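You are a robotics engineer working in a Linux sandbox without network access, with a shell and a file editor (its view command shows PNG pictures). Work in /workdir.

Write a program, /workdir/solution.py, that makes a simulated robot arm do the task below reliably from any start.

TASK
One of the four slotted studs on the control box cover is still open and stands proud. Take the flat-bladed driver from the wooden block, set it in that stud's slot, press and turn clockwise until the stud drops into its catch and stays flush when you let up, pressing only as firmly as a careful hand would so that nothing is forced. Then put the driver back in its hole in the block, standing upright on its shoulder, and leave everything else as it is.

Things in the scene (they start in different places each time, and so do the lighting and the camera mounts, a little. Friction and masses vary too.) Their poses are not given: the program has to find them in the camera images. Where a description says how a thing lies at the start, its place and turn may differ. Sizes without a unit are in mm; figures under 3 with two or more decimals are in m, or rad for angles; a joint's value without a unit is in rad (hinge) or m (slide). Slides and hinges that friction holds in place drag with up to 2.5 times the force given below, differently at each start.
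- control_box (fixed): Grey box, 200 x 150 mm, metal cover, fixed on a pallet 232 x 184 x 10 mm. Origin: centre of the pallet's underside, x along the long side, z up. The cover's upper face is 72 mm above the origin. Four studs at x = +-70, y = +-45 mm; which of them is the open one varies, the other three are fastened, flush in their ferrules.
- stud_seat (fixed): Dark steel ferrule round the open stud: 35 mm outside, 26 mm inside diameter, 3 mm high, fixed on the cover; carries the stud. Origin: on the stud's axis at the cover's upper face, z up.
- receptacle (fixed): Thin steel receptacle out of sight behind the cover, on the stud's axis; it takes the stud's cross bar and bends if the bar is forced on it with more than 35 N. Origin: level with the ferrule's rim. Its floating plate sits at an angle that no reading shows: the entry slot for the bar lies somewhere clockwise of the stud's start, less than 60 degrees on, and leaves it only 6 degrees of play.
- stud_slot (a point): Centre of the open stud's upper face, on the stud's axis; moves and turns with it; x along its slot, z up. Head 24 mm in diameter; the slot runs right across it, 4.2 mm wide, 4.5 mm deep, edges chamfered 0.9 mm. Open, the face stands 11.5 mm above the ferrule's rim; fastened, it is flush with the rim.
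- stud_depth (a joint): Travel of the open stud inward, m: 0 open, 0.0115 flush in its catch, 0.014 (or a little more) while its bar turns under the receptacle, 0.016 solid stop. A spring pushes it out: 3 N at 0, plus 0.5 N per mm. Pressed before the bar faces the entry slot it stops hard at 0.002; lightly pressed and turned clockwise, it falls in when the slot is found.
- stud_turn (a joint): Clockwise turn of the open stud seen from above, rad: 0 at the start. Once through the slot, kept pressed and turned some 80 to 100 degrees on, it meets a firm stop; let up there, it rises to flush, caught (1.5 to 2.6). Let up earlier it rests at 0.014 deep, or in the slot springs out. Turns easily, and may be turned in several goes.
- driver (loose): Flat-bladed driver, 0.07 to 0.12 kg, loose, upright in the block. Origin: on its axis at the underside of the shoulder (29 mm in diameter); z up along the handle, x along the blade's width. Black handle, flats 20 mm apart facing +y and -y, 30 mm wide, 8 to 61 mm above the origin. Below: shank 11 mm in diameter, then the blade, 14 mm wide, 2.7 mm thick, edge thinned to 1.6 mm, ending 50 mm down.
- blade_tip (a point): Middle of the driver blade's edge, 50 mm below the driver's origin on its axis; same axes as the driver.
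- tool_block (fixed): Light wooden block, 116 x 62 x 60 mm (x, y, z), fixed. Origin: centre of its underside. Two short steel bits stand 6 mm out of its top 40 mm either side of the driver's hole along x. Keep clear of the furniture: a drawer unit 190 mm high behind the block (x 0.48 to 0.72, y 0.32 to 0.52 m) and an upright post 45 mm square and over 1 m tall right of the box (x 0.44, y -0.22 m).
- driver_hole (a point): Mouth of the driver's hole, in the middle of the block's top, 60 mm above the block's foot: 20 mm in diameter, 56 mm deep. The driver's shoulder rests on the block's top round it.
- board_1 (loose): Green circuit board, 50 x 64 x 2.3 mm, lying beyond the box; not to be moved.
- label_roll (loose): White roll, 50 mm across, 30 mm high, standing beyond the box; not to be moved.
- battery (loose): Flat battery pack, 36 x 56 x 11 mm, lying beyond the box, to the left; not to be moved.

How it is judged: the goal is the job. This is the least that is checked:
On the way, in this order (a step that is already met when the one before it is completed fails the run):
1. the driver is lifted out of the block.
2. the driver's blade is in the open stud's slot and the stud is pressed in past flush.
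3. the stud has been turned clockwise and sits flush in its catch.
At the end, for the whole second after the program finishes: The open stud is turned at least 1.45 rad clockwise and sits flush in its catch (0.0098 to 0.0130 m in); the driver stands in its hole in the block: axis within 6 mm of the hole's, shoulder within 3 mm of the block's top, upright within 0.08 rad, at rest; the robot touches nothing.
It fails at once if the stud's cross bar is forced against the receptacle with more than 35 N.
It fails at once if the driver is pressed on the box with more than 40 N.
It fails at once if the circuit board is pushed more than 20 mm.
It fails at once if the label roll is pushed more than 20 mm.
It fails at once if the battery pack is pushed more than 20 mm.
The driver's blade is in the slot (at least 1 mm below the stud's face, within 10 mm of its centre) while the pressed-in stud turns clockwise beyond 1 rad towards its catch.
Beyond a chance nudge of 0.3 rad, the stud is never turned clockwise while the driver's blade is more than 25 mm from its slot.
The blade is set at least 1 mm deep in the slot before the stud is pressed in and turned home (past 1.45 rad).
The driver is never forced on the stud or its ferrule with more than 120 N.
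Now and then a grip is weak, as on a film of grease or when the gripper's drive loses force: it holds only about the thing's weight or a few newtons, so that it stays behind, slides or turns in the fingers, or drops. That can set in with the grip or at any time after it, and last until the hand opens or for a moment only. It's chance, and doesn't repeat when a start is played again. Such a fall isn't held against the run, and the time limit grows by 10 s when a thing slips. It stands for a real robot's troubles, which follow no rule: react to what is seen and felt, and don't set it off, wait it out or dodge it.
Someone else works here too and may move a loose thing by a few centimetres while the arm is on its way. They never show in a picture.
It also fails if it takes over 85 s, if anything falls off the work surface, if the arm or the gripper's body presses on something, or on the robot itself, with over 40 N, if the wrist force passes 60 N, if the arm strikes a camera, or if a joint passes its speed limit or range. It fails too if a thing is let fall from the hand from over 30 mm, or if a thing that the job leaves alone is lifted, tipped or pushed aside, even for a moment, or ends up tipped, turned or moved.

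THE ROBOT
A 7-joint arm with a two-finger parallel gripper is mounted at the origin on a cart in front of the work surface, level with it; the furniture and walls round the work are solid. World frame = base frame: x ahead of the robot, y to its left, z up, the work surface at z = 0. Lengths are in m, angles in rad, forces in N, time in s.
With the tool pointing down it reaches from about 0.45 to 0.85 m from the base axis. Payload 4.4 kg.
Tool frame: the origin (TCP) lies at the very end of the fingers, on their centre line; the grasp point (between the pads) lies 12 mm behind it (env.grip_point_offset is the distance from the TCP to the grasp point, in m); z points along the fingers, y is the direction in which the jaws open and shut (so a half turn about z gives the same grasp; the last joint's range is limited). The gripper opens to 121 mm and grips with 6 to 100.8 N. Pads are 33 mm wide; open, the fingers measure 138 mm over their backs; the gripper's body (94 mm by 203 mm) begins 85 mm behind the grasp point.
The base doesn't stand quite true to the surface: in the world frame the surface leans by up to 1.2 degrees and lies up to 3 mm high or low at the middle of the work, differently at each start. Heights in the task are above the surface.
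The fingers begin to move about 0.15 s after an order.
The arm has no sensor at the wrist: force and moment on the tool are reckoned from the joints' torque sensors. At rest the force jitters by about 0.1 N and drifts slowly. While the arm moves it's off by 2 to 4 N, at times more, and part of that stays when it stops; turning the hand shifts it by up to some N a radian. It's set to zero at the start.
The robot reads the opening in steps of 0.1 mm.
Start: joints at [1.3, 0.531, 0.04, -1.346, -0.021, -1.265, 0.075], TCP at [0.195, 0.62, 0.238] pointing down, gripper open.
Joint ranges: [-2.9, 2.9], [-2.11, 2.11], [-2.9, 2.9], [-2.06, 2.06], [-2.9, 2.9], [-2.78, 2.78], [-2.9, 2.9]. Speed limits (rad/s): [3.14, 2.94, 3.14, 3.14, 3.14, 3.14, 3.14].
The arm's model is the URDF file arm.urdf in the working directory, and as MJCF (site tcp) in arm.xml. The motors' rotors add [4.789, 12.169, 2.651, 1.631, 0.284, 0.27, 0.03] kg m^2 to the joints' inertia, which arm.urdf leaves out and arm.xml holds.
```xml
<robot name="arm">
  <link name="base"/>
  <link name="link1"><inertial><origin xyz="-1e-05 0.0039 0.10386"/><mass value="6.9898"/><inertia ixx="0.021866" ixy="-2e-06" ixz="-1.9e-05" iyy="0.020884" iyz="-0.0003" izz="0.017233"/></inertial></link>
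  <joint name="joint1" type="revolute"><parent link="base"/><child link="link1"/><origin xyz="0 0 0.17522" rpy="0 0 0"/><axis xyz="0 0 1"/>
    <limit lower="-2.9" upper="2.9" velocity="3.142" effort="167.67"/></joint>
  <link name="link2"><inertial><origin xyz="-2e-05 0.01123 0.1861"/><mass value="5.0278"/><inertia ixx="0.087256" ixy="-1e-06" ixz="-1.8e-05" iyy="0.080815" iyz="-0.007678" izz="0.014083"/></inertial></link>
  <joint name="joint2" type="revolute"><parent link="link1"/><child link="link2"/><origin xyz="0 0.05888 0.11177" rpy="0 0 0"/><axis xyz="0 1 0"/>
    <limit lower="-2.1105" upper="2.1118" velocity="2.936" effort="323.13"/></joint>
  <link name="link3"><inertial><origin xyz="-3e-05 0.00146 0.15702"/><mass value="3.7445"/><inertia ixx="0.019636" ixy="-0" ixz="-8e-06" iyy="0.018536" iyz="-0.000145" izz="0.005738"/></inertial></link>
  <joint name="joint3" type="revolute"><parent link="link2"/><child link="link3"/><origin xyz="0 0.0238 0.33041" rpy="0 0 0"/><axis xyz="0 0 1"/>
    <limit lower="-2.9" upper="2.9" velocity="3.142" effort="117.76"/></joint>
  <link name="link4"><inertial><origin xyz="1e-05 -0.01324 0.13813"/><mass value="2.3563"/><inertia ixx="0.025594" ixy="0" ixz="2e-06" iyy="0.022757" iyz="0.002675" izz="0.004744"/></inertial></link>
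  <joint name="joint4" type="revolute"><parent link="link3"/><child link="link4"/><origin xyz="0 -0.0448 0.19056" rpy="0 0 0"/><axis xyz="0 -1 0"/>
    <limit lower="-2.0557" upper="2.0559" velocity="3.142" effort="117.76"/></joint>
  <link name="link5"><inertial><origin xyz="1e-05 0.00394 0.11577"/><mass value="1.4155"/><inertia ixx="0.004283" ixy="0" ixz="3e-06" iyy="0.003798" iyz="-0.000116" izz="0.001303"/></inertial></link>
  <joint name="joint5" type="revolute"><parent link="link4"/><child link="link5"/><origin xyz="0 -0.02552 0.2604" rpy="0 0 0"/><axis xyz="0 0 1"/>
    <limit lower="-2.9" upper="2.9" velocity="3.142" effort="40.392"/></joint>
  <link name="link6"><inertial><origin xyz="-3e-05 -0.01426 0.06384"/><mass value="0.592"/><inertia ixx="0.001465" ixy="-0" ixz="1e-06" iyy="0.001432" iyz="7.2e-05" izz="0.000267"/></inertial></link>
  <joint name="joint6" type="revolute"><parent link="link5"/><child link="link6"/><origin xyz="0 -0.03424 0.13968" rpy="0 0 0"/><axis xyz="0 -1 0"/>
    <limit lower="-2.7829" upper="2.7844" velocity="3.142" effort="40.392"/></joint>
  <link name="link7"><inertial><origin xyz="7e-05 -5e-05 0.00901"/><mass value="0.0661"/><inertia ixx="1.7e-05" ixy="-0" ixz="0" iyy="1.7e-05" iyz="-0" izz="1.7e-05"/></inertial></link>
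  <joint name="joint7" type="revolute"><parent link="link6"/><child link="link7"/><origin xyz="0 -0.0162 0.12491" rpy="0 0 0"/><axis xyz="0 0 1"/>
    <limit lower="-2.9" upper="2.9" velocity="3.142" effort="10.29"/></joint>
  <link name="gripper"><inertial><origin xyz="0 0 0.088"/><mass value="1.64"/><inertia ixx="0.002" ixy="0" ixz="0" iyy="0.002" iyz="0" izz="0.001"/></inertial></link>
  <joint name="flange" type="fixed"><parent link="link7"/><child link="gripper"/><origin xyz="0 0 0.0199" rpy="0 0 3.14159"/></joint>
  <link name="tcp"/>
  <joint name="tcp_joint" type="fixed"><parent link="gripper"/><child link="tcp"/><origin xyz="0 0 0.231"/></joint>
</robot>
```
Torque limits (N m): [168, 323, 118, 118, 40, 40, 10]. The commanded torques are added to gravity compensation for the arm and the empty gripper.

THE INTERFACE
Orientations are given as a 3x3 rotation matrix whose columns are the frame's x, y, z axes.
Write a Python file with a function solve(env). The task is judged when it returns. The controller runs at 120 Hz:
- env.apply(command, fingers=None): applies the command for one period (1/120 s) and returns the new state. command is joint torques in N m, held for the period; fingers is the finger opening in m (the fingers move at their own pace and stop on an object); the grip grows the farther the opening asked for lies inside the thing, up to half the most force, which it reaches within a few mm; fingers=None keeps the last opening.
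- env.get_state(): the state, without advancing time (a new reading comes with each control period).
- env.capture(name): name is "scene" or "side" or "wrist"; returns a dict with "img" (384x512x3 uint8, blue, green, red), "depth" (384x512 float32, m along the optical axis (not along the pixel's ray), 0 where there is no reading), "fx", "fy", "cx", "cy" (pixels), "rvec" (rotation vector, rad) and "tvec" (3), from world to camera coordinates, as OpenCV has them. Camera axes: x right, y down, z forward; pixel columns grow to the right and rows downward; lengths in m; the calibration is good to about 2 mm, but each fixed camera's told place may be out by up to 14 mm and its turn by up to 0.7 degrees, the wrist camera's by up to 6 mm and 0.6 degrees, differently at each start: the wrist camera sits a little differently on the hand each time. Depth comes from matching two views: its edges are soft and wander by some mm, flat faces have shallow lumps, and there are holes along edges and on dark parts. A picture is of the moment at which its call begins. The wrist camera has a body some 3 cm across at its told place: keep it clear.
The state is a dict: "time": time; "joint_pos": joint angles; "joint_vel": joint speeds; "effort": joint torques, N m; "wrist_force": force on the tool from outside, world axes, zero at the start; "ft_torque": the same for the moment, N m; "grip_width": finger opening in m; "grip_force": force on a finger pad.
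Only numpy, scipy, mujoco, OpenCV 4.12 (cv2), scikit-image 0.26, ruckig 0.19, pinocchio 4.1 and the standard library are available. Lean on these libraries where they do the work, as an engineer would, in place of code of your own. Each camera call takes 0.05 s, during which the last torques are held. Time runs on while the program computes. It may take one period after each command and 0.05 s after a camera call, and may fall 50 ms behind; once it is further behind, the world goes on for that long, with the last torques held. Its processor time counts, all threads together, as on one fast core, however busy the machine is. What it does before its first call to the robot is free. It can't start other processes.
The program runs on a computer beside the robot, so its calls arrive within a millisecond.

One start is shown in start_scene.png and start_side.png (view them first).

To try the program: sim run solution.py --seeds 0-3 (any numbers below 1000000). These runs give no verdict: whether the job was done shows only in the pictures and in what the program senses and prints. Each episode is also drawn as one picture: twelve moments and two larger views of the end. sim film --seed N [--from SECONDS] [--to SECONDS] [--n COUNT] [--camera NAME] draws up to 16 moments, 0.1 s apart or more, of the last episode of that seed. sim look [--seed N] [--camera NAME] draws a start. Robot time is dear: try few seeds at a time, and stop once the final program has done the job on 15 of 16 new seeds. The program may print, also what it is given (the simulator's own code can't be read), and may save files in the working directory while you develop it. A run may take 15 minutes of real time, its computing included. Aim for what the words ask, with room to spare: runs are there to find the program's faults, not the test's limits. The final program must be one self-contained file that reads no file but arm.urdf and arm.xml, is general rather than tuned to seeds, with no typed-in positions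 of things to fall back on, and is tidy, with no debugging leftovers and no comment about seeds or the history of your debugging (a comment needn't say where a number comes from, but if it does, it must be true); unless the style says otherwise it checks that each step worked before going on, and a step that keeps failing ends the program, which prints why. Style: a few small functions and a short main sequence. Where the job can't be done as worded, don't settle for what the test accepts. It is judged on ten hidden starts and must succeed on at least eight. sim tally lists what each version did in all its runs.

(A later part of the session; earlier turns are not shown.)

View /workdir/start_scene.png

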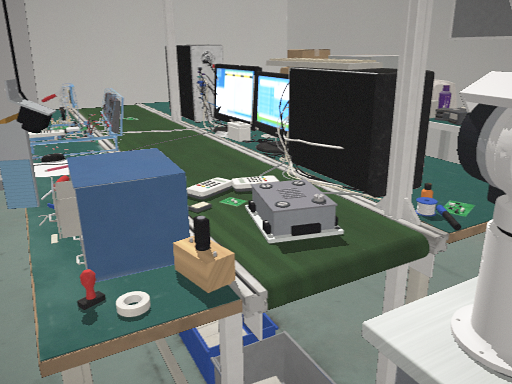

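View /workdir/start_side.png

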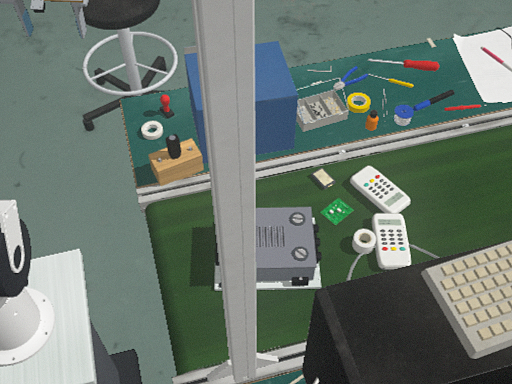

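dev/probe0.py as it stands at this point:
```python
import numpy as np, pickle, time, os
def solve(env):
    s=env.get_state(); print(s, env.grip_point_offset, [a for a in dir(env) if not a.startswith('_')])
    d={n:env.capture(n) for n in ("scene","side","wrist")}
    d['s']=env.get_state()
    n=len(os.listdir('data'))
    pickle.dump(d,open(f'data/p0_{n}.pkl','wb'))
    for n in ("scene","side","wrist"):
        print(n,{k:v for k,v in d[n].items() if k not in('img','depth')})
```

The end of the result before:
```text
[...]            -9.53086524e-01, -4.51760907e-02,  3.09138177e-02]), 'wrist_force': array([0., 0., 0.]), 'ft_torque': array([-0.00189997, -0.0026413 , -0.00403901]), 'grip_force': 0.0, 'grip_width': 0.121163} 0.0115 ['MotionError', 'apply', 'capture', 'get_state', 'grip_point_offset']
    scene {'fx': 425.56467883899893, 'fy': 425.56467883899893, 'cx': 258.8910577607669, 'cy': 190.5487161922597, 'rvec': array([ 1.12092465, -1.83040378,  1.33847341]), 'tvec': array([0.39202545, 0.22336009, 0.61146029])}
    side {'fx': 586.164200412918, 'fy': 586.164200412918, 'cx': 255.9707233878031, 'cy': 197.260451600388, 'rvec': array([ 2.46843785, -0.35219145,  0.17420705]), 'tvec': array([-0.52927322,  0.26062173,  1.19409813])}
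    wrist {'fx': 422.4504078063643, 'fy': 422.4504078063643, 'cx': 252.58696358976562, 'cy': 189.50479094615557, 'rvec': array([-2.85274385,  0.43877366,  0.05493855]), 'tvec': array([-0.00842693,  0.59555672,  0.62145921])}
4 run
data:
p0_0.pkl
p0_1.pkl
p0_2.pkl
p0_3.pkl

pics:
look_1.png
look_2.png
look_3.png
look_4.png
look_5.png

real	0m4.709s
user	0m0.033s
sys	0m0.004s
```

```bash
cd /workdir; cat > dev/common.py <<'E'
import numpy as np, cv2, pickle, mujoco
np.set_printoptions(precision=4,suppress=True,linewidth=160)
m=mujoco.MjModel.from_xml_path('/workdir/arm.xml'); d=mujoco.MjData(m)
def fk(q):
    d.qpos[:]=q; mujoco.mj_forward(m,d); return d.site_xpos[0].copy(), d.site_xmat[0].reshape(3,3).copy()
def cam(c):
    R=cv2.Rodrigues(c['rvec'])[0]; return -R.T@c['tvec'], R.T
def cloud(c):
    p,R=cam(c); v,u=np.mgrid[:384,:512]; z=c['depth']
    return np.stack([(u-c['cx'])/c['fx']*z,(v-c['cy'])/c['fy']*z,z],-1)@R.T+p
E
cat > dev/a0.py <<'E'
from common import *
rows=[]
for i in range(4):
    D=pickle.load(open(f'/workdir/data/p0_{i}.pkl','rb'))
    p,R=fk(D['s']['joint_pos']); cp,cR=cam(D['wrist'])
    if i==0: print(p,R,'\ncam in tool',R.T@(cp-p),'\n',R.T@cR)
    row=[]
    for n in ('scene','side'):
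        c=D[n]; print(n,cam(c)[0]); P=cloud(c); ok=(c['depth']>0)&(P[...,2]>-.03)&(P[...,2]<.4)
        P=P[ok]; col=c['img'][ok]; o=np.argsort(P[:,2]); P=P[o]; col=col[o]
        im=np.zeros((450,350,3),np.uint8)
        u=((P[:,0]-.25)*500).astype(int); v=((.55-P[:,1])*500).astype(int); k=(u>=0)&(u<349)&(v>=0)&(v<449)
        for a in (0,1):
          for b in (0,1): im[v[k]+a,u[k]+b]=col[k]
        for x in np.arange(.3,.95,.1): im[::4,int((x-.25)*500)]=255
        for y in np.arange(-.3,.55,.1): im[int((.55-y)*500),::4]=255
        row.append(im)
    rows.append(np.vstack(row))
cv2.imwrite('/workdir/pics/top.png',np.hstack(rows))
E
cd dev; python3 a0.py
```

View /workdir/pics/top.png

```text
[0.1949 0.6197 0.2378] [[ 0.3     0.9539 -0.0005]
 [ 0.9539 -0.3    -0.0013]
 [-0.0013 -0.0001 -1.    ]] 
cam in tool [ 0.0843  0.0081 -0.2116] 
 [[-0.0004 -0.9673 -0.2535]
 [ 1.     -0.0007  0.0012]
 [-0.0014 -0.2535  0.9673]]
scene [-0.2773  0.5711  0.4117]
side [ 0.3555 -0.6507  1.1273]
scene [-0.2718  0.588   0.3974]
side [ 0.3114 -0.6404  1.1255]
scene [-0.2422  0.5918  0.4165]
side [ 0.3712 -0.6336  1.1472]
scene [-0.2685  0.5661  0.4163]
side [ 0.3348 -0.6515  1.1129]
```

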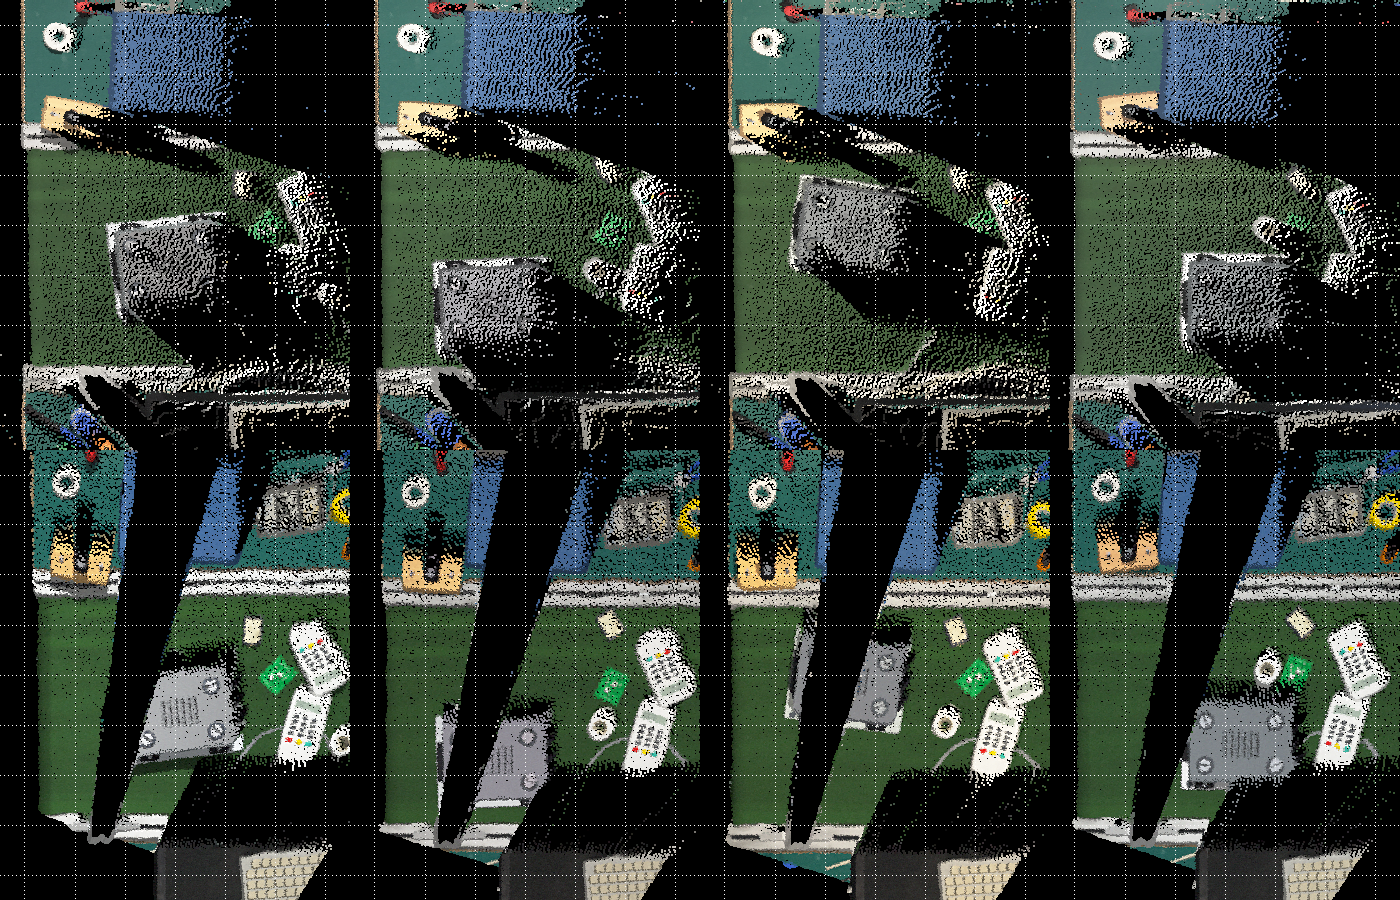

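```bash
cd /workdir; rm pics/look_*; for s in $(seq 4 23); do sim look --seed $s --camera side >/dev/null; done; python3 - <<'E'
import cv2,glob,numpy as np,os
f=sorted(glob.glob('pics/look_*.png'),key=os.path.getmtime)
im=[cv2.imread(x)[90:384,90:440] for x in f]
cv2.imwrite('pics/tile.png',np.vstack([np.hstack(im[i:i+5]) for i in range(0,20,5)]))
E
```

View /workdir/pics/tile.png

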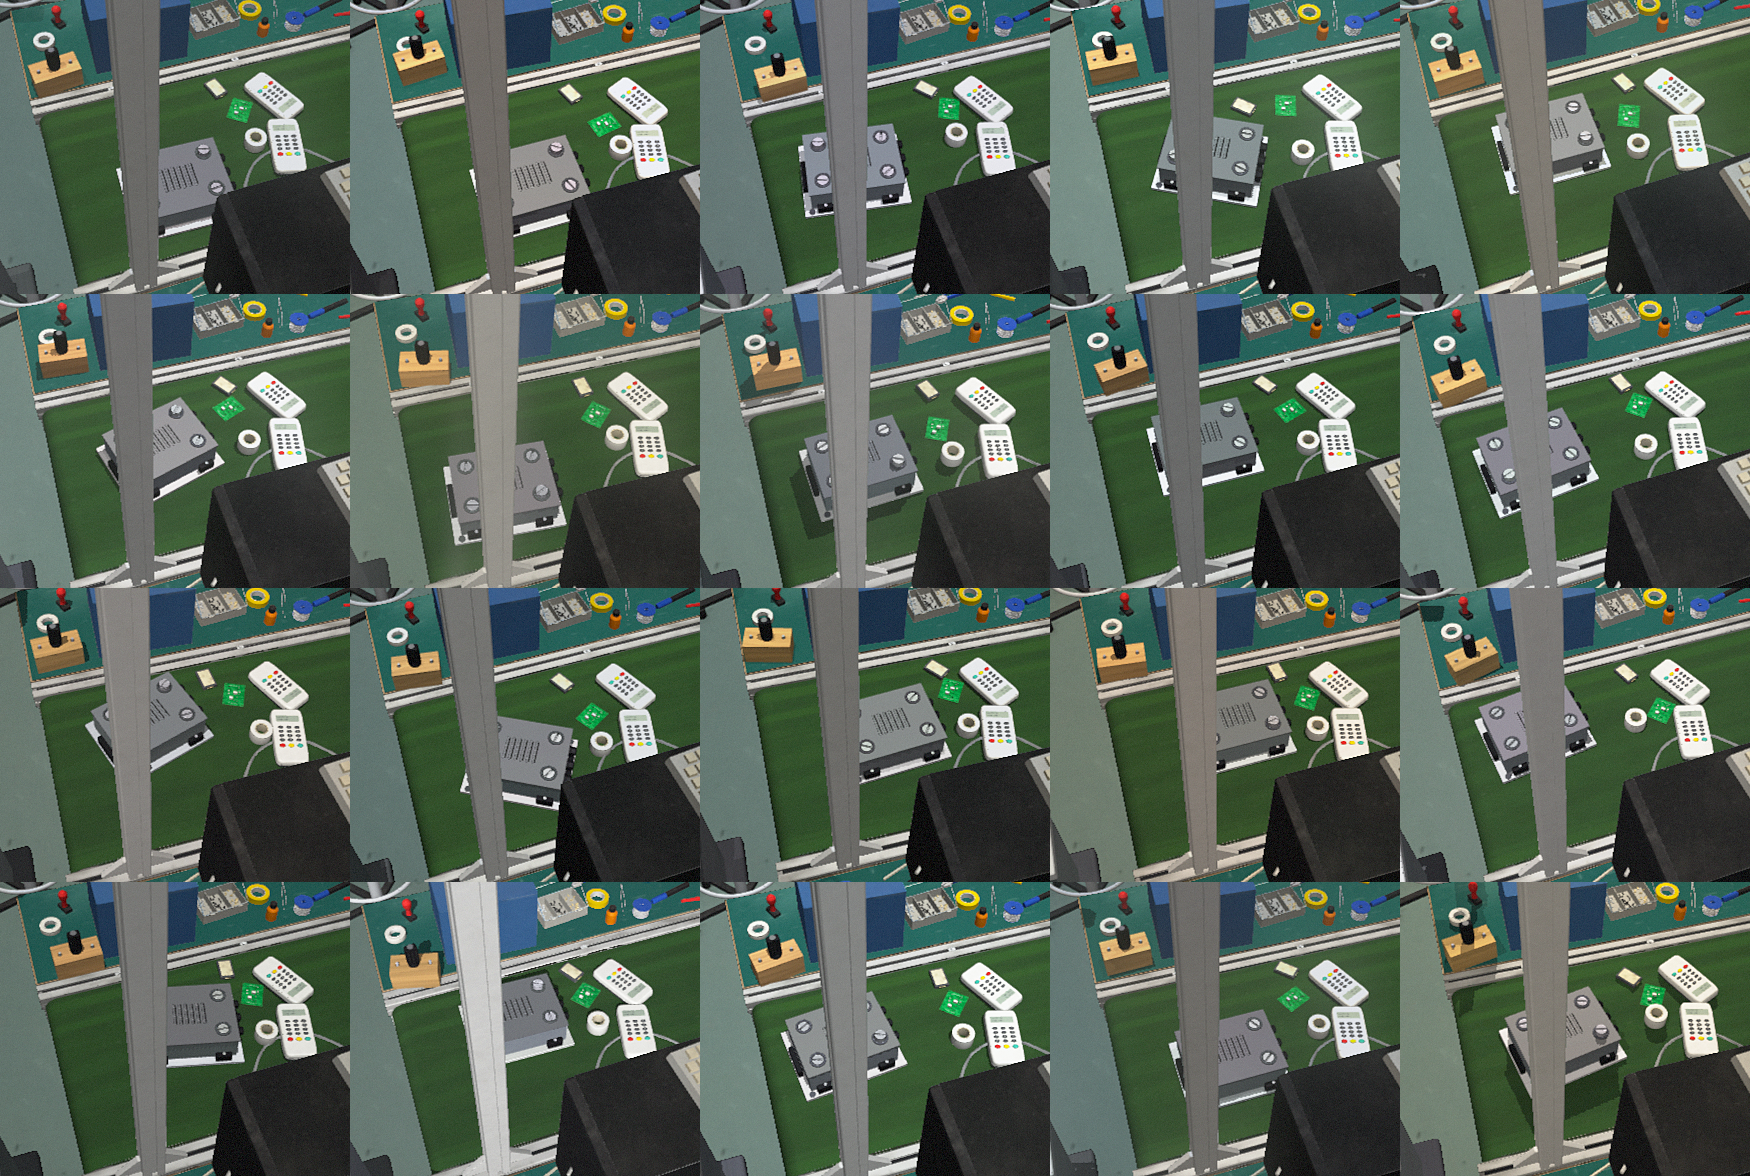

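```bash
cd /workdir; rm pics/look_*; cat > dev/probe1.py <<'E'
import numpy as np, pickle, mujoco
from scipy.spatial.transform import Rotation as Rot
DT=1/120
m=mujoco.MjModel.from_xml_path('arm.xml'); d=mujoco.MjData(m); m.opt.gravity[:]=0
def kin(q,v=0):
    d.qpos[:]=q; d.qvel[:]=v; mujoco.mj_forward(m,d)
    J=np.zeros((6,7)); mujoco.mj_jacSite(m,d,J[:3],J[3:],0)
    return d.site_xpos[0].copy(), d.site_xmat[0].reshape(3,3).copy(),J
def down(y): c,s=np.cos(y),np.sin(y); return np.array([[c,s,0],[s,-c,0],[0,0,-1.]])
class A:
    def __init__(s,env):
        s.env=env; s.s=env.get_state(); s.q=s.s['joint_pos'].copy(); s.v=np.zeros(7); s.I=np.zeros(7); s.log=[]; s.pics=[]
        s.p,R,_=kin(s.q); s.yaw=np.arctan2(R[1,0],R[0,0])
    def step(s,p,yaw,f=None):
        q=s.q.copy()
        for _ in range(2):
            x,R,J=kin(q); e=np.r_[p-x,Rot.from_matrix(down(yaw)@R.T).as_rotvec()]
            Jp=np.linalg.pinv(J); n=np.zeros(7); n[2]=-0.005*q[2]
            q+=Jp@e+n-Jp@J@n
        v=(q-s.q)/DT; a=np.clip((v-s.v)/DT,-15,15)
        qm,vm=s.s['joint_pos'],s.s['joint_vel']; kin(qm,vm)
        M=np.zeros((7,7)); mujoco.mj_fullM(m,M,d.qM) if hasattr(d,'qM') else mujoco.mj_fullM(m,d,M)
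        w=28.; e=s.q-qm; s.I+=e*DT
        tau=M@(a+w*w*e+1.6*w*((v+s.v)/2-vm)+w*w*4*s.I)+d.qfrc_bias
        s.log.append(dict(s.s,qr=s.q,vr=v,tau=tau,M=M,bias=d.qfrc_bias.copy()))
        s.q,s.v,s.p,s.yaw=q,v,p,yaw
        s.s=s.env.apply(tau,f)
    def move(s,p,yaw,T,f=None):
        p0,y0=s.p,s.yaw; n=int(T/DT); p=np.array(p,float)
        for i in range(1,n+1):
            u=i/n; u=u**3*(10-15*u+6*u*u); s.step(p0+u*(p-p0),y0+u*(yaw-y0),f)
    def look(s,name='wrist'):
        s.move(s.p,s.yaw,.25); c=s.env.capture(name); c['s']=s.s; s.pics.append(c); s.s=s.env.get_state()
def solve(env):
    a=A(env)
    a.move(a.p,a.yaw,.2)
    a.move([.38,.31,.26],0,1.8); a.look()
    a.move([.39,.31,.15],0,.9); a.look()
    a.move([.39,.31,.26],0,.7)
    a.move([.54,.06,.2],0,1.3); a.look()
    a.move([.50,.0,.115],0,1.0); a.look()
    a.move([.50,.0,.115],1.57,1.3); a.look()
    a.move([.50,.0,.115],0.5,2.5,0.02); a.look()
    a.move([.50,.0,.13],0.5,1.5)
    a.move([.50,.0,.115],0.5,1.5);a.look('side');a.look('scene')
    pickle.dump((a.log,a.pics),open('data/p1.pkl','wb'))
E
python3 -c "
import mujoco;print(mujoco.__version__, mujoco.mj_fullM.__doc__)"; sim run dev/probe1.py --seeds 0
```

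```text
3.10.0 mj_fullM(m: mujoco._structs.MjModel, d: mujoco._structs.MjData, dst: typing.Annotated[numpy.typing.NDArray[numpy.float64], "[m, n]", "flags.writeable", "flags.c_contiguous"]) -> None

Convert sparse inertia matrix into full (i.e. dense) matrix.

seed 0: stopped at 0.00 s: the program stopped with an error, or used up its computing time (0.0 s)
  peaks (forces smoothed over 0.04 s; joint_speed as a share of its limit): {'wrist_N': 0.0, 'joint_speed': 0.0}
  printed:
    Traceback (most recent call last):
      File "/workdir/dev/probe1.py", line 36, in solve
        a.move(a.p,a.yaw,.2)
        ~~~~~~^^^^^^^^^^^^^^
      File "/workdir/dev/probe1.py", line 31, in move
        u=i/n; u=u**3*(10-15*u+6*u*u); s.step(p0+u*(p-p0),y0+u*(yaw-y0),f)
                                       ~~~~~~^^^^^^^^^^^^^^^^^^^^^^^^^^^^^
      File "/workdir/dev/probe1.py", line 22, in step
        M=np.zeros((7,7)); mujoco.mj_fullM(m,M,d.qM) if hasattr(d,'qM') else mujoco.mj_fullM(m,d,M)
                           ~~~~~~~~~~~~~~~^^^^^^^^^^
    TypeError: mj_fullM(): incompatible function arguments. The following argument types are supported:
        1. (m: mujoco._structs.MjModel, d: mujoco._structs.MjData, dst: typing.Annotated[numpy.typing.NDArray[numpy.float64], "[m, n]", "flags.writeable", "flags.c_contiguous"]) -> None
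    
    Invoked with: <mujoco._structs.MjModel object at 0x7f3648ddd430>, array([[0., 0., 0., 0., 0., 0., 0.],
           [0., 0., 0., 0., 0., 0., 0.],
           [0., 0., 0., 0., 0., 0., 0.],
           [0., 0., 0., 0., 0., 0., 0.],
           [0., 0., 0., 0., 0., 0., 0.],
           [0., 0., 0., 0., 0., 0., 0.],
           [0., 0., 0., 0., 0., 0., 0.]]), array([ 7.10258758e+00,  1.58920749e+01, -2.32979383e-01,  3.51072877e+00,
            2.17794983e-01,  1.21725023e+00,  2.46789523e+00,  7.98196195e-03,
           -8.59623779e-01,  7.81284101e-03,  3.78445547e-01, -5.42544726e-02,
            2.07640212e-01,  6.16571468e-02,  2.62304159e-01,  3.65936012e-01,
           -6.50623407e-03,  1.47072800e-01,  4.76936474e-02,  4.43246268e-02,
            2.09763341e-02,  3.13170005e-02, -3.94663802e-07,  3.06827673e-04,
            1.98412963e-05, -8.75301240e-04, -4.70091177e-07, -1.01399217e-03])
1 run
```

```bash
cd /workdir; sed -i "s/mujoco.mj_fullM(m,M,d.qM) if hasattr(d,'qM') else //" dev/probe1.py; sim run dev/probe1.py --seeds 0; cat > dev/a1.py <<'E'
from common import *
import importlib.util; print(importlib.util.find_spec('matplotlib'))
log,pics=pickle.load(open('/workdir/data/p1.pkl','rb'))
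ims=[]
for c in pics[:6]:
    z=c['depth']; dd=cv2.applyColorMap(np.clip((cloud(c)[...,2]+.02)/.16*255,0,255).astype(np.uint8),cv2.COLORMAP_TURBO); dd[z==0]=0
    ims.append(np.vstack([c['img'],dd]))
cv2.imwrite('/workdir/pics/w.png',np.vstack([np.hstack(ims[:3]),np.hstack(ims[3:])]))
E
cd dev; python3 a1.py; ls ../pics
```

View /workdir/pics/w.png

```text
seed 0: ran (16.46 s, 0.06 s of it while the program computed)
  peaks (forces smoothed over 0.04 s; joint_speed as a share of its limit): {'wrist_N': 7.64, 'joint_speed': 0.65}
seed 0 drawn, picture: /workdir/pics/film_6_0.png
1 run
None
film_6_0.png
tile.png
top.png
w.png
```

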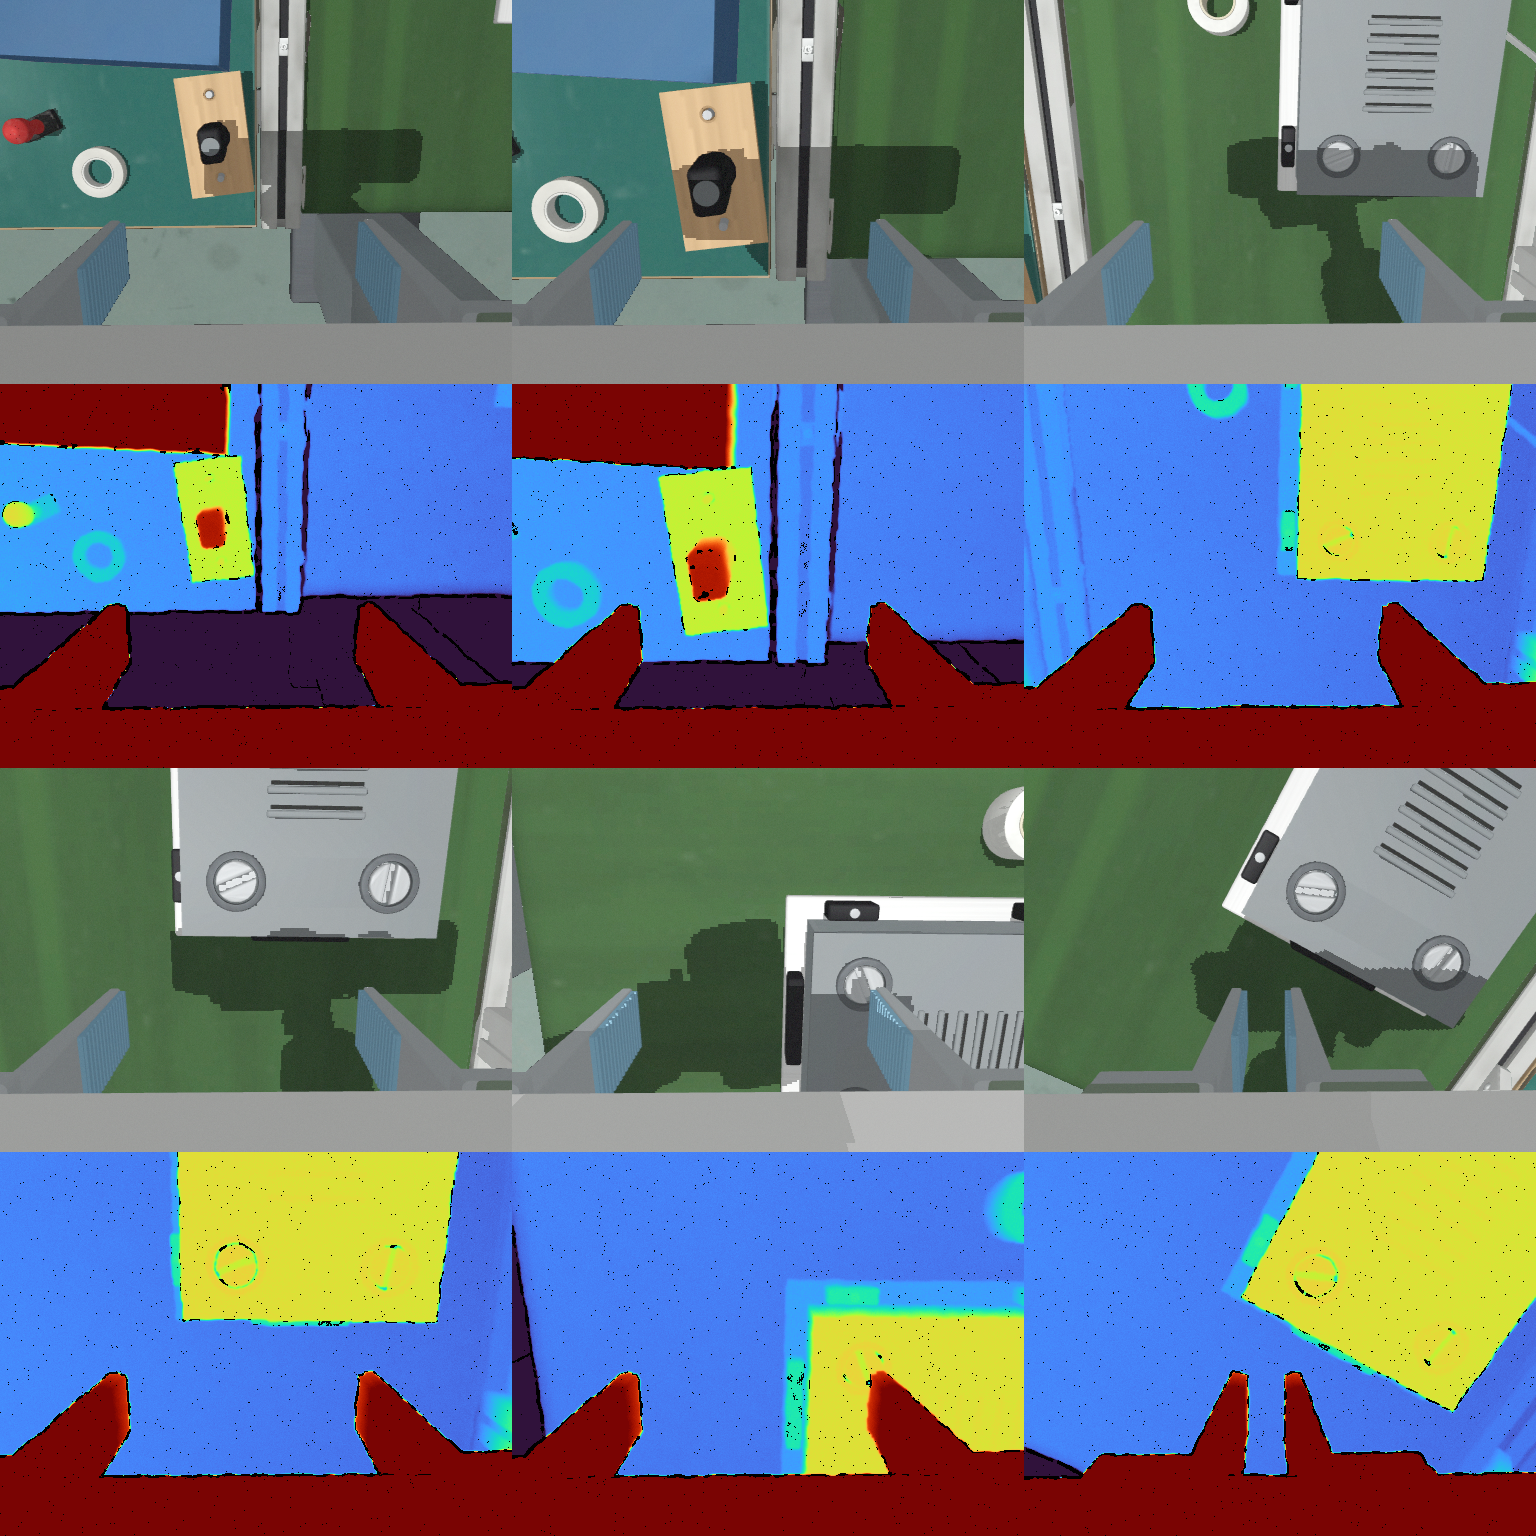

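```bash
cd /workdir/dev; cat >> common.py <<'E'
def plot(t,panels,path,W=1500,H=190):
    cols=[(0,0,220),(0,150,0),(220,0,0),(0,160,220),(200,0,200),(160,160,0),(0,0,0)]
    out=[]; t=np.asarray(t)
    for name,Y in panels:
        Y=np.asarray(Y,float).reshape(len(t),-1); im=np.full((H,W,3),255,np.uint8); lo,hi=np.nanmin(Y),np.nanmax(Y); hi+=1e-9
        X=(60+(t-t[0])/(t[-1]-t[0])*(W-70))
        for v in np.linspace(lo,hi,5):
            y=int(H-12-(v-lo)/(hi-lo)*(H-24)); cv2.line(im,(60,y),(W,y),(225,)*3); cv2.putText(im,f'{v:.4g}',(0,y+4),0,.38,(0,0,0))
        for s in np.arange(np.ceil(t[0]),t[-1],1 if t[-1]-t[0]<30 else 2):
            x=int(60+(s-t[0])/(t[-1]-t[0])*(W-70)); cv2.line(im,(x,0),(x,H),(225,)*3); cv2.putText(im,f'{s:.0f}',(x,H-2),0,.35,(0,0,0))
        for k in range(Y.shape[1]):
            cv2.polylines(im,[np.c_[X,H-12-(Y[:,k]-lo)/(hi-lo)*(H-24)].astype(np.int32)],False,cols[k%7],1,cv2.LINE_AA)
        cv2.putText(im,name,(70,14),0,.5,(0,0,0)); im[-1]=0; out.append(im)
    cv2.imwrite(path,np.vstack(out))
E
cat > a2.py <<'E'
from common import *
log,pics=pickle.load(open('/workdir/data/p1.pkl','rb'))
g=lambda k:np.array([l[k] for l in log]); t=g('time')
ep=np.array([fk(l['joint_pos'])[0]-fk(l['qr'])[0] for l in log])*1e3
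plot(t,[('pos err mm',ep),('q err mrad',(g('joint_pos')-g('qr'))*1e3),('vr',g('vr')),('tau1-4',g('tau')[:,:4]),('tau5-7',g('tau')[:,4:]),('F',g('wrist_force')),('T',g('ft_torque'))],'/workdir/pics/p.png')
v=g('joint_vel'); a=np.gradient(v,axis=0)*120
res=g('tau')-np.einsum('nij,nj->ni',g('M'),a)-g('bias')
for j in range(7):
    k=abs(v[:,j])>.02; A=np.c_[np.sign(v[k,j]),v[k,j],np.ones(k.sum())]
    if k.sum()>10: x=np.linalg.lstsq(A,res[k,j],rcond=None)[0]; print(j,k.sum(),x,np.std(res[k,j]-A@x))
print(np.diag(log[1000]['M']), log[1000]['joint_pos'])
crops=[]
for i,(u,v) in [(1,(200,180)),(2,(314,156)),(2,(426,156)),(3,(236,113)),(3,(389,115)),(5,(291,123)),(5,(417,195))]:
    c=pics[i]; P=cloud(c)[v-45:v+45,u-45:u+45,2]; med=np.median(P)
    dd=cv2.applyColorMap(np.clip((P-med)/(.012 if i>1 else .14)*255+128,0,255).astype(np.uint8),cv2.COLORMAP_TURBO); dd[c['depth'][v-45:v+45,u-45:u+45]==0]=0
    crops.append(cv2.resize(np.vstack([c['img'][v-45:v+45,u-45:u+45],dd]),None,fx=3,fy=3,interpolation=cv2.INTER_NEAREST)); print(med)
cv2.imwrite('/workdir/pics/z.png',np.hstack(crops))
E
python3 a2.py
```

View /workdir/pics/p.png

View /workdir/pics/z.png

View /workdir/pics/film_6_0.png

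```text
0 1308 [ 2.463   2.4622 -0.0638] 1.0960524587169944
1 968 [3.1487 1.8677 0.01  ] 8.555815681738943
2 1332 [1.8138 1.6124 0.0203] 0.7163352412374676
3 1035 [ 1.484   0.9016 -0.0146] 1.0644245103646695
4 989 [0.4537 0.3614 0.0011] 0.02351450985293646
5 702 [0.531  0.4169 0.0097] 0.25156620686920866
6 1008 [ 0.1376  0.2053 -0.0003] 0.009036446762345916
[ 6.1636 14.9133  3.3916  2.5978  0.3421  0.3659  0.0313] [-0.0861  0.3757  0.2119 -1.9652 -0.1079 -0.8112 -1.3884]
0.06841248417981172
0.07546322891445109
0.07400774171420899
0.07610305465653688
0.07462570328253729
0.07589503855849558
0.07449434765277618
```

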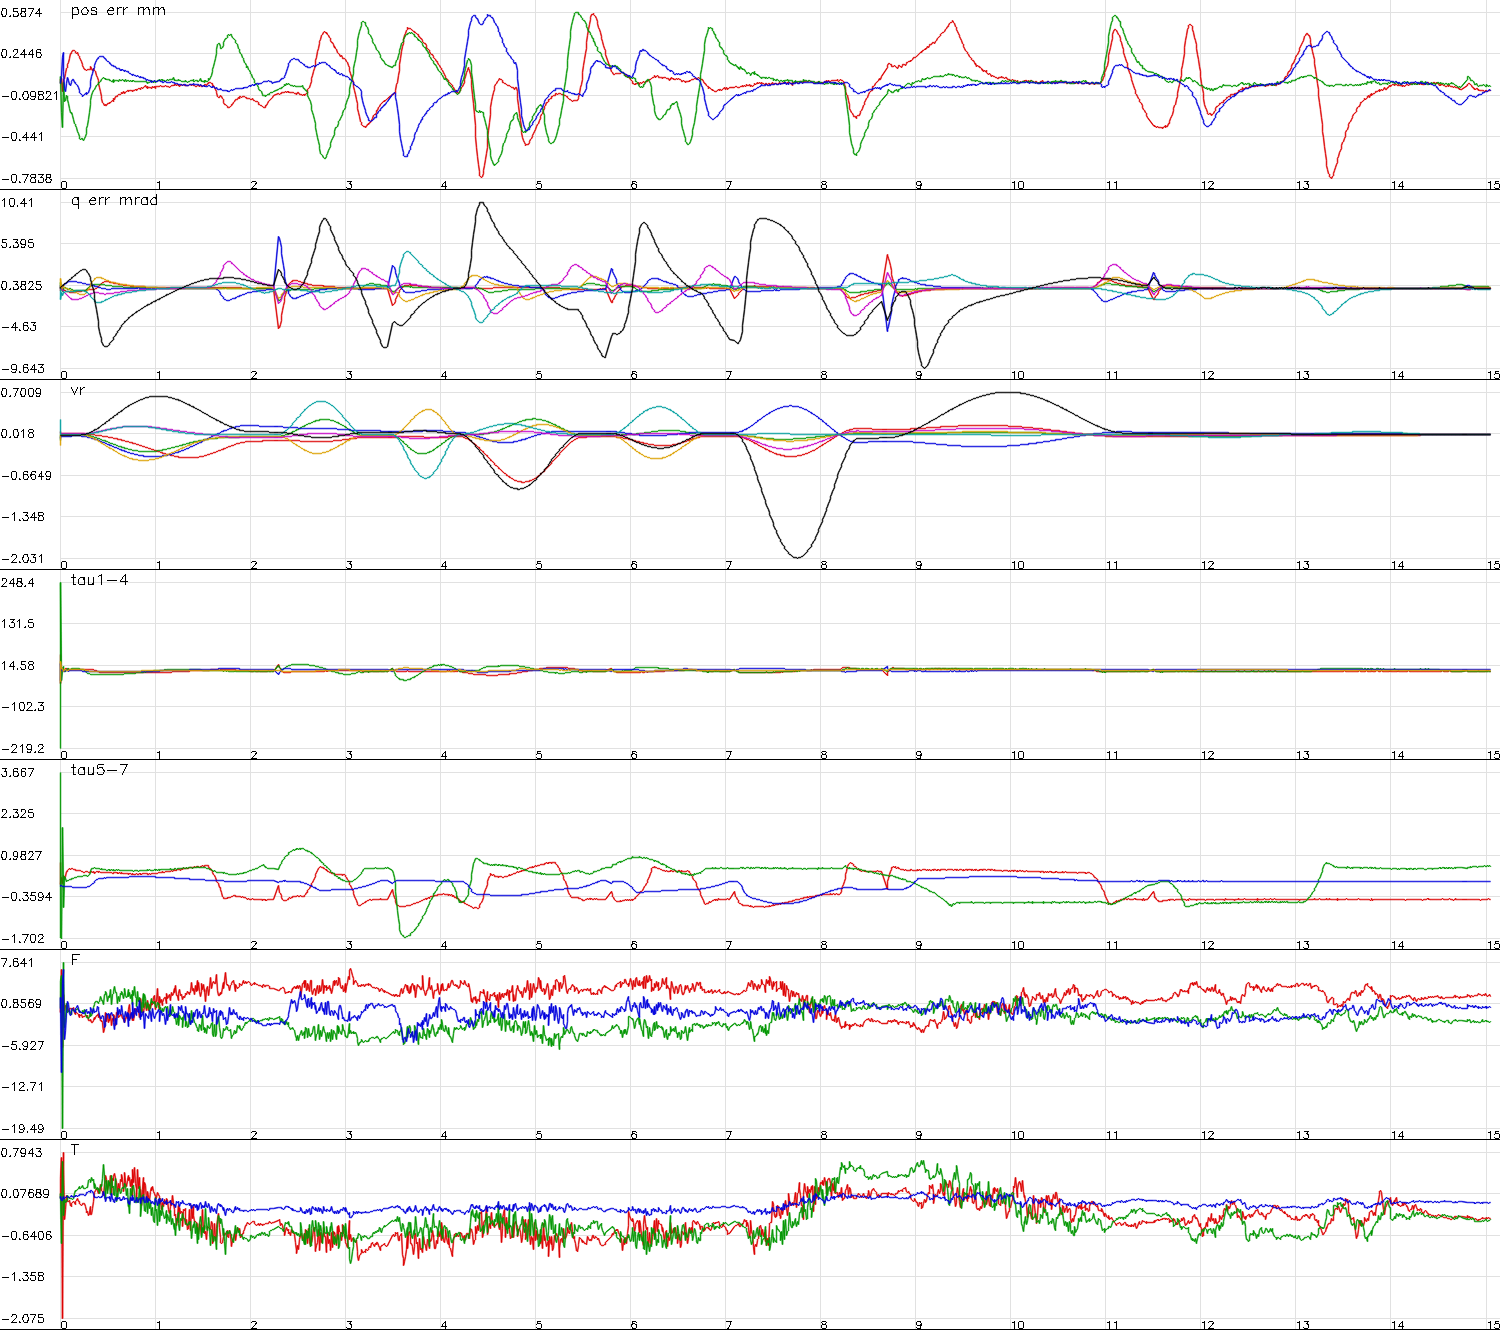

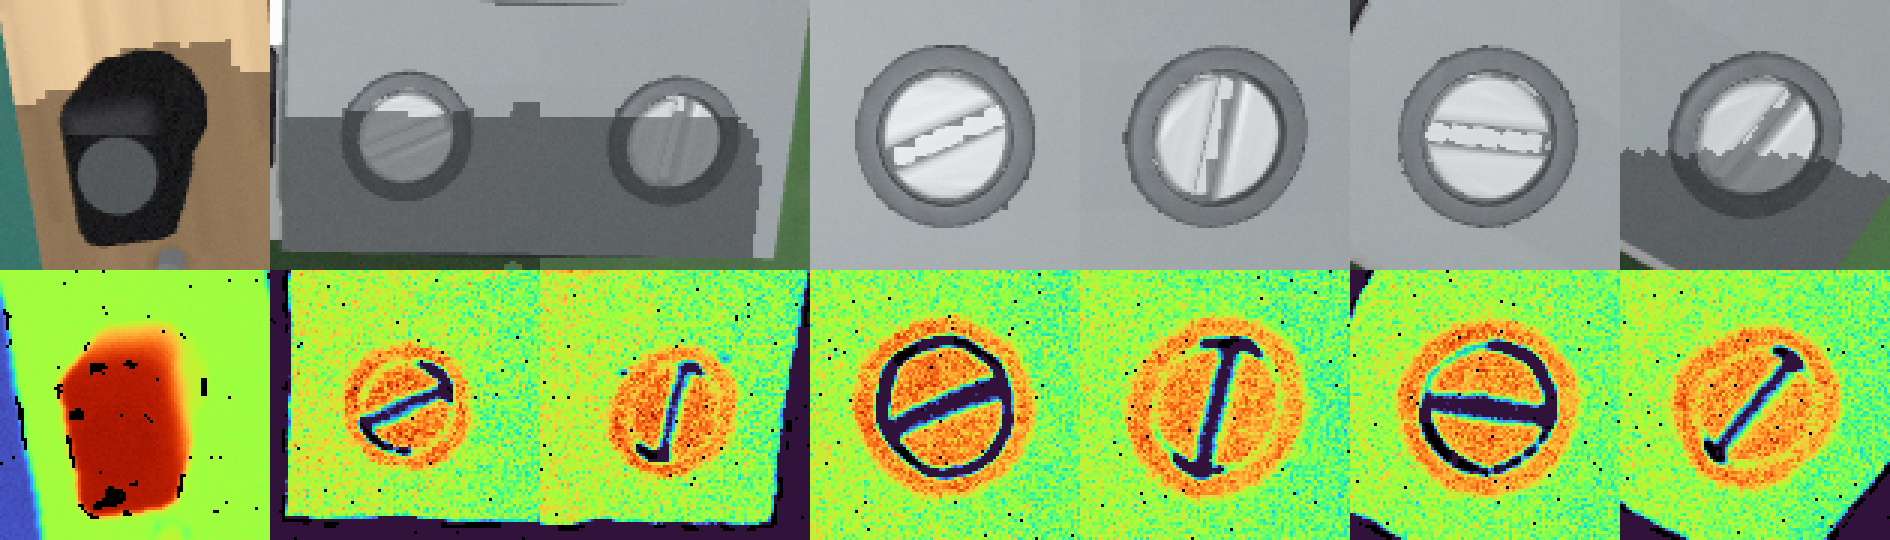

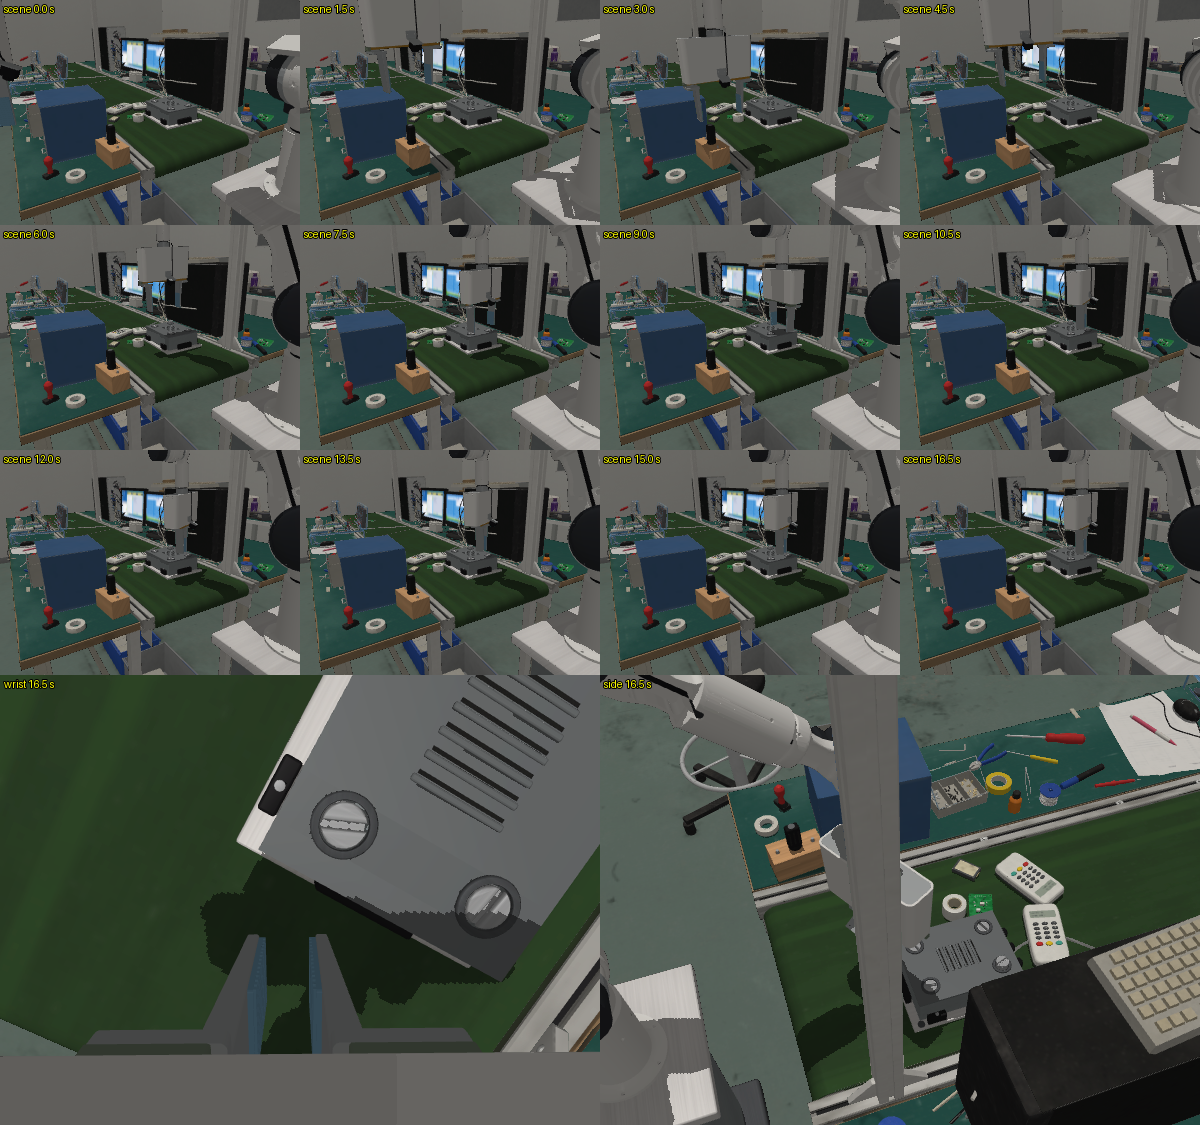

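```bash
cd /workdir; rm data/p0_*; cat > dev/probe0.py <<'E'
import pickle
def solve(env):
    pickle.dump({n:env.capture(n) for n in ("scene","side")},open('data/last.pkl','wb'))
E
for s in 0 1 2 3 4 5 7 9 10 15 17 19 20 22; do sim run dev/probe0.py --seeds $s >/dev/null; mv data/last.pkl data/p0_$s.pkl; done
cat > dev/a3.py <<'E'
from common import *
import glob
rows=[]
for i in [0,1,2,3,4,5,7,9,10,15,17,19,20,22]:
    D=pickle.load(open(f'/workdir/data/p0_{i}.pkl','rb')); out=[]
    for n in ('scene','side'):
        c=D[n]; P=cloud(c); ok=c['depth']>0
        belt=ok&(abs(P[...,0]-.4)<.08)&(abs(P[...,1]-.05)<.15)&(abs(P[...,2])<.03)
        out.append(np.median(P[belt][:,2]))
    c=D['scene']; P=cloud(c); ok=c['depth']>0; hsv=cv2.cvtColor(c['img'],cv2.COLOR_BGR2HSV)
    z=P[...,2]-out[0]
    def rect(mask):
        xy=P[mask][:,:2]; g=np.zeros((200,200),np.uint8); ij=((xy-[0,-.5])/.006).astype(int); k=(ij>=0).all(1)&(ij<200).all(1); ij=ij[k]; xy=xy[k]; g[ij[:,0],ij[:,1]]=1
        n,l=cv2.connectedComponents(g); lab=l[ij[:,0],ij[:,1]]; b=np.bincount(lab).argmax()
        r=cv2.minAreaRect((xy[lab==b]*1000).astype(np.float32)); return np.r_[r[0],r[1],(r[2]+45)%90-45].round(0), np.median(hsv[mask][k][lab==b],0)
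    print(i,np.round(out,3),*rect(ok&(abs(z-.06)<.02)&(hsv[...,0]<25)&(hsv[...,1]>60)),*rect(ok&(abs(z-.072)<.02)&(hsv[...,1]<60)&(P[...,1]>-.19)))
    pc=ok&(abs(P[...,0]-.7)<.1)&(abs(P[...,1]+.25)<.08)&(z>.12); po=ok&(abs(P[...,0]-.44)<.05)&(abs(P[...,1]+.22)<.08)&(z>.12)
    print('    pc',np.percentile(P[pc],[2,50,98],axis=0)[:,1:].ravel(),'post',np.percentile(P[po],[5,95],axis=0)[:,:2].ravel())
E
cd dev; python3 a3.py
```

```text
0 [-0.    -0.003] [411. 324. 125.  80.   6.] [ 15.  94. 180.] [632. -61. 173. 215.  -2.] [ 98.   9. 149.]
    pc [-0.3046  0.1242 -0.2643  0.2444 -0.2586  0.3542] post [ 0.4095 -0.2463  0.4494 -0.2059]
1 [-0.008 -0.004] [393. 305. 130.  78.   1.] [ 17. 109. 200.] [562.  90. 170. 230.  -6.] [ 40.   5. 160.]
    pc [-0.3037  0.1168 -0.2528  0.2397 -0.2478  0.3531] post [ 0.4312 -0.2362  0.4698 -0.1979]
2 [-0.014 -0.005] [399. 315.  71. 133. -10.] [ 16. 102. 216.] [591.  10. 212. 186.   8.] [ 23.   5. 152.]
    pc [-0.3012  0.111  -0.2454  0.2338 -0.2391  0.3464] post [ 0.4098 -0.2293  0.4496 -0.1886]
3 [-0.006 -0.011] [407. 310.  73. 126.  -4.] [ 18.  85. 242.] [539. -68. 222. 177.   2.] [128.   6. 158.]
    pc [-0.3047  0.1212 -0.2411  0.254  -0.2359  0.3695] post [ 0.4119 -0.2245  0.4539 -0.186 ]
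4 [0.008 0.001] [380. 328. 134.  81.   4.] [ 16.  98. 199.] [567. -51. 221. 175.   1.] [130.   8. 145.]
    pc [-0.3073  0.1336 -0.2428  0.2647 -0.2381  0.3729] post [ 0.4209 -0.2262  0.4612 -0.1871]
5 [-0.002  0.006] [402. 383. 128.  68.   8.] [ 16. 101. 143.] [567. -42. 206. 173.   2.] [ 19.   9. 175.]
    pc [-0.301   0.1229 -0.248   0.2468 -0.2426  0.3595] post [ 0.4313 -0.2335  0.4689 -0.1945]
7 [-0.008  0.001] [375. 354.  79. 133.  -1.] [ 16.  99. 182.] [536.  23. 161. 226. -27.] [ 73.  10. 166.]
    pc [-0.3036  0.117  -0.2539  0.2374 -0.2479  0.3509] post [ 0.4048 -0.237   0.4455 -0.1971]
9 [ 0.003 -0.005] [387. 367.  74. 127.  -5.] [ 15. 104. 210.] [551.  39. 221. 170.  16.] [105.   6. 147.]
    pc [-0.3023  0.1298 -0.2437  0.2565 -0.239   0.3635] post [ 0.4111 -0.2267  0.4514 -0.1877]
10 [0.008 0.011] [402. 321.  72. 137. -11.] [ 17.  95. 241.] [497. -55. 177. 219.  -4.] [  6.  10. 173.]
    pc [-0.2946  0.1331 -0.2498  0.2538 -0.2437  0.3634] post [ 0.4157 -0.2317  0.4559 -0.1929]
15 [-0.012 -0.008] [391. 306.  71. 131.  -9.] [ 17.  94. 168.] [554. -22. 159. 218. -31.] [120.   5. 186.]
    pc [-0.3064  0.1131 -0.2638  0.2339 -0.2585  0.3453] post [ 0.404  -0.248   0.4435 -0.206 ]
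17 [ 0.001 -0.003] [388. 326.  79. 133.  -5.] [ 15. 110. 196.] [607.  68. 221. 178.   2.] [ 30.  13. 136.]
    pc [-0.303   0.1288 -0.2386  0.253  -0.2335  0.3644] post [ 0.4273 -0.2249  0.4662 -0.1849]
19 [-0.009 -0.004] [416. 327. 140.  77.   2.] [ 16. 103. 196.] [606.  65. 163. 218. -12.] [ 30.   5. 143.]
    pc [-0.3074  0.1164 -0.2395  0.2431 -0.234   0.3586] post [ 0.4131 -0.2237  0.4536 -0.1848]
20 [ 0.012 -0.007] [396. 296.  66. 148. -15.] [ 17.  97. 225.] [577.  72. 180. 223.  -2.] [105.   5. 145.]
    pc [-0.3014  0.1376 -0.2542  0.2641 -0.2491  0.3886] post [ 0.3986 -0.2354  0.442  -0.1943]
22 [-0.011  0.013] [386. 342. 133.  79.   3.] [ 17.  88. 223.] [545. -24. 218. 175.   0.] [143.    6.  161.5]
    pc [-0.3001  0.1149 -0.2461  0.2395 -0.241   0.353 ] post [ 0.4066 -0.2268  0.447  -0.1883]
```

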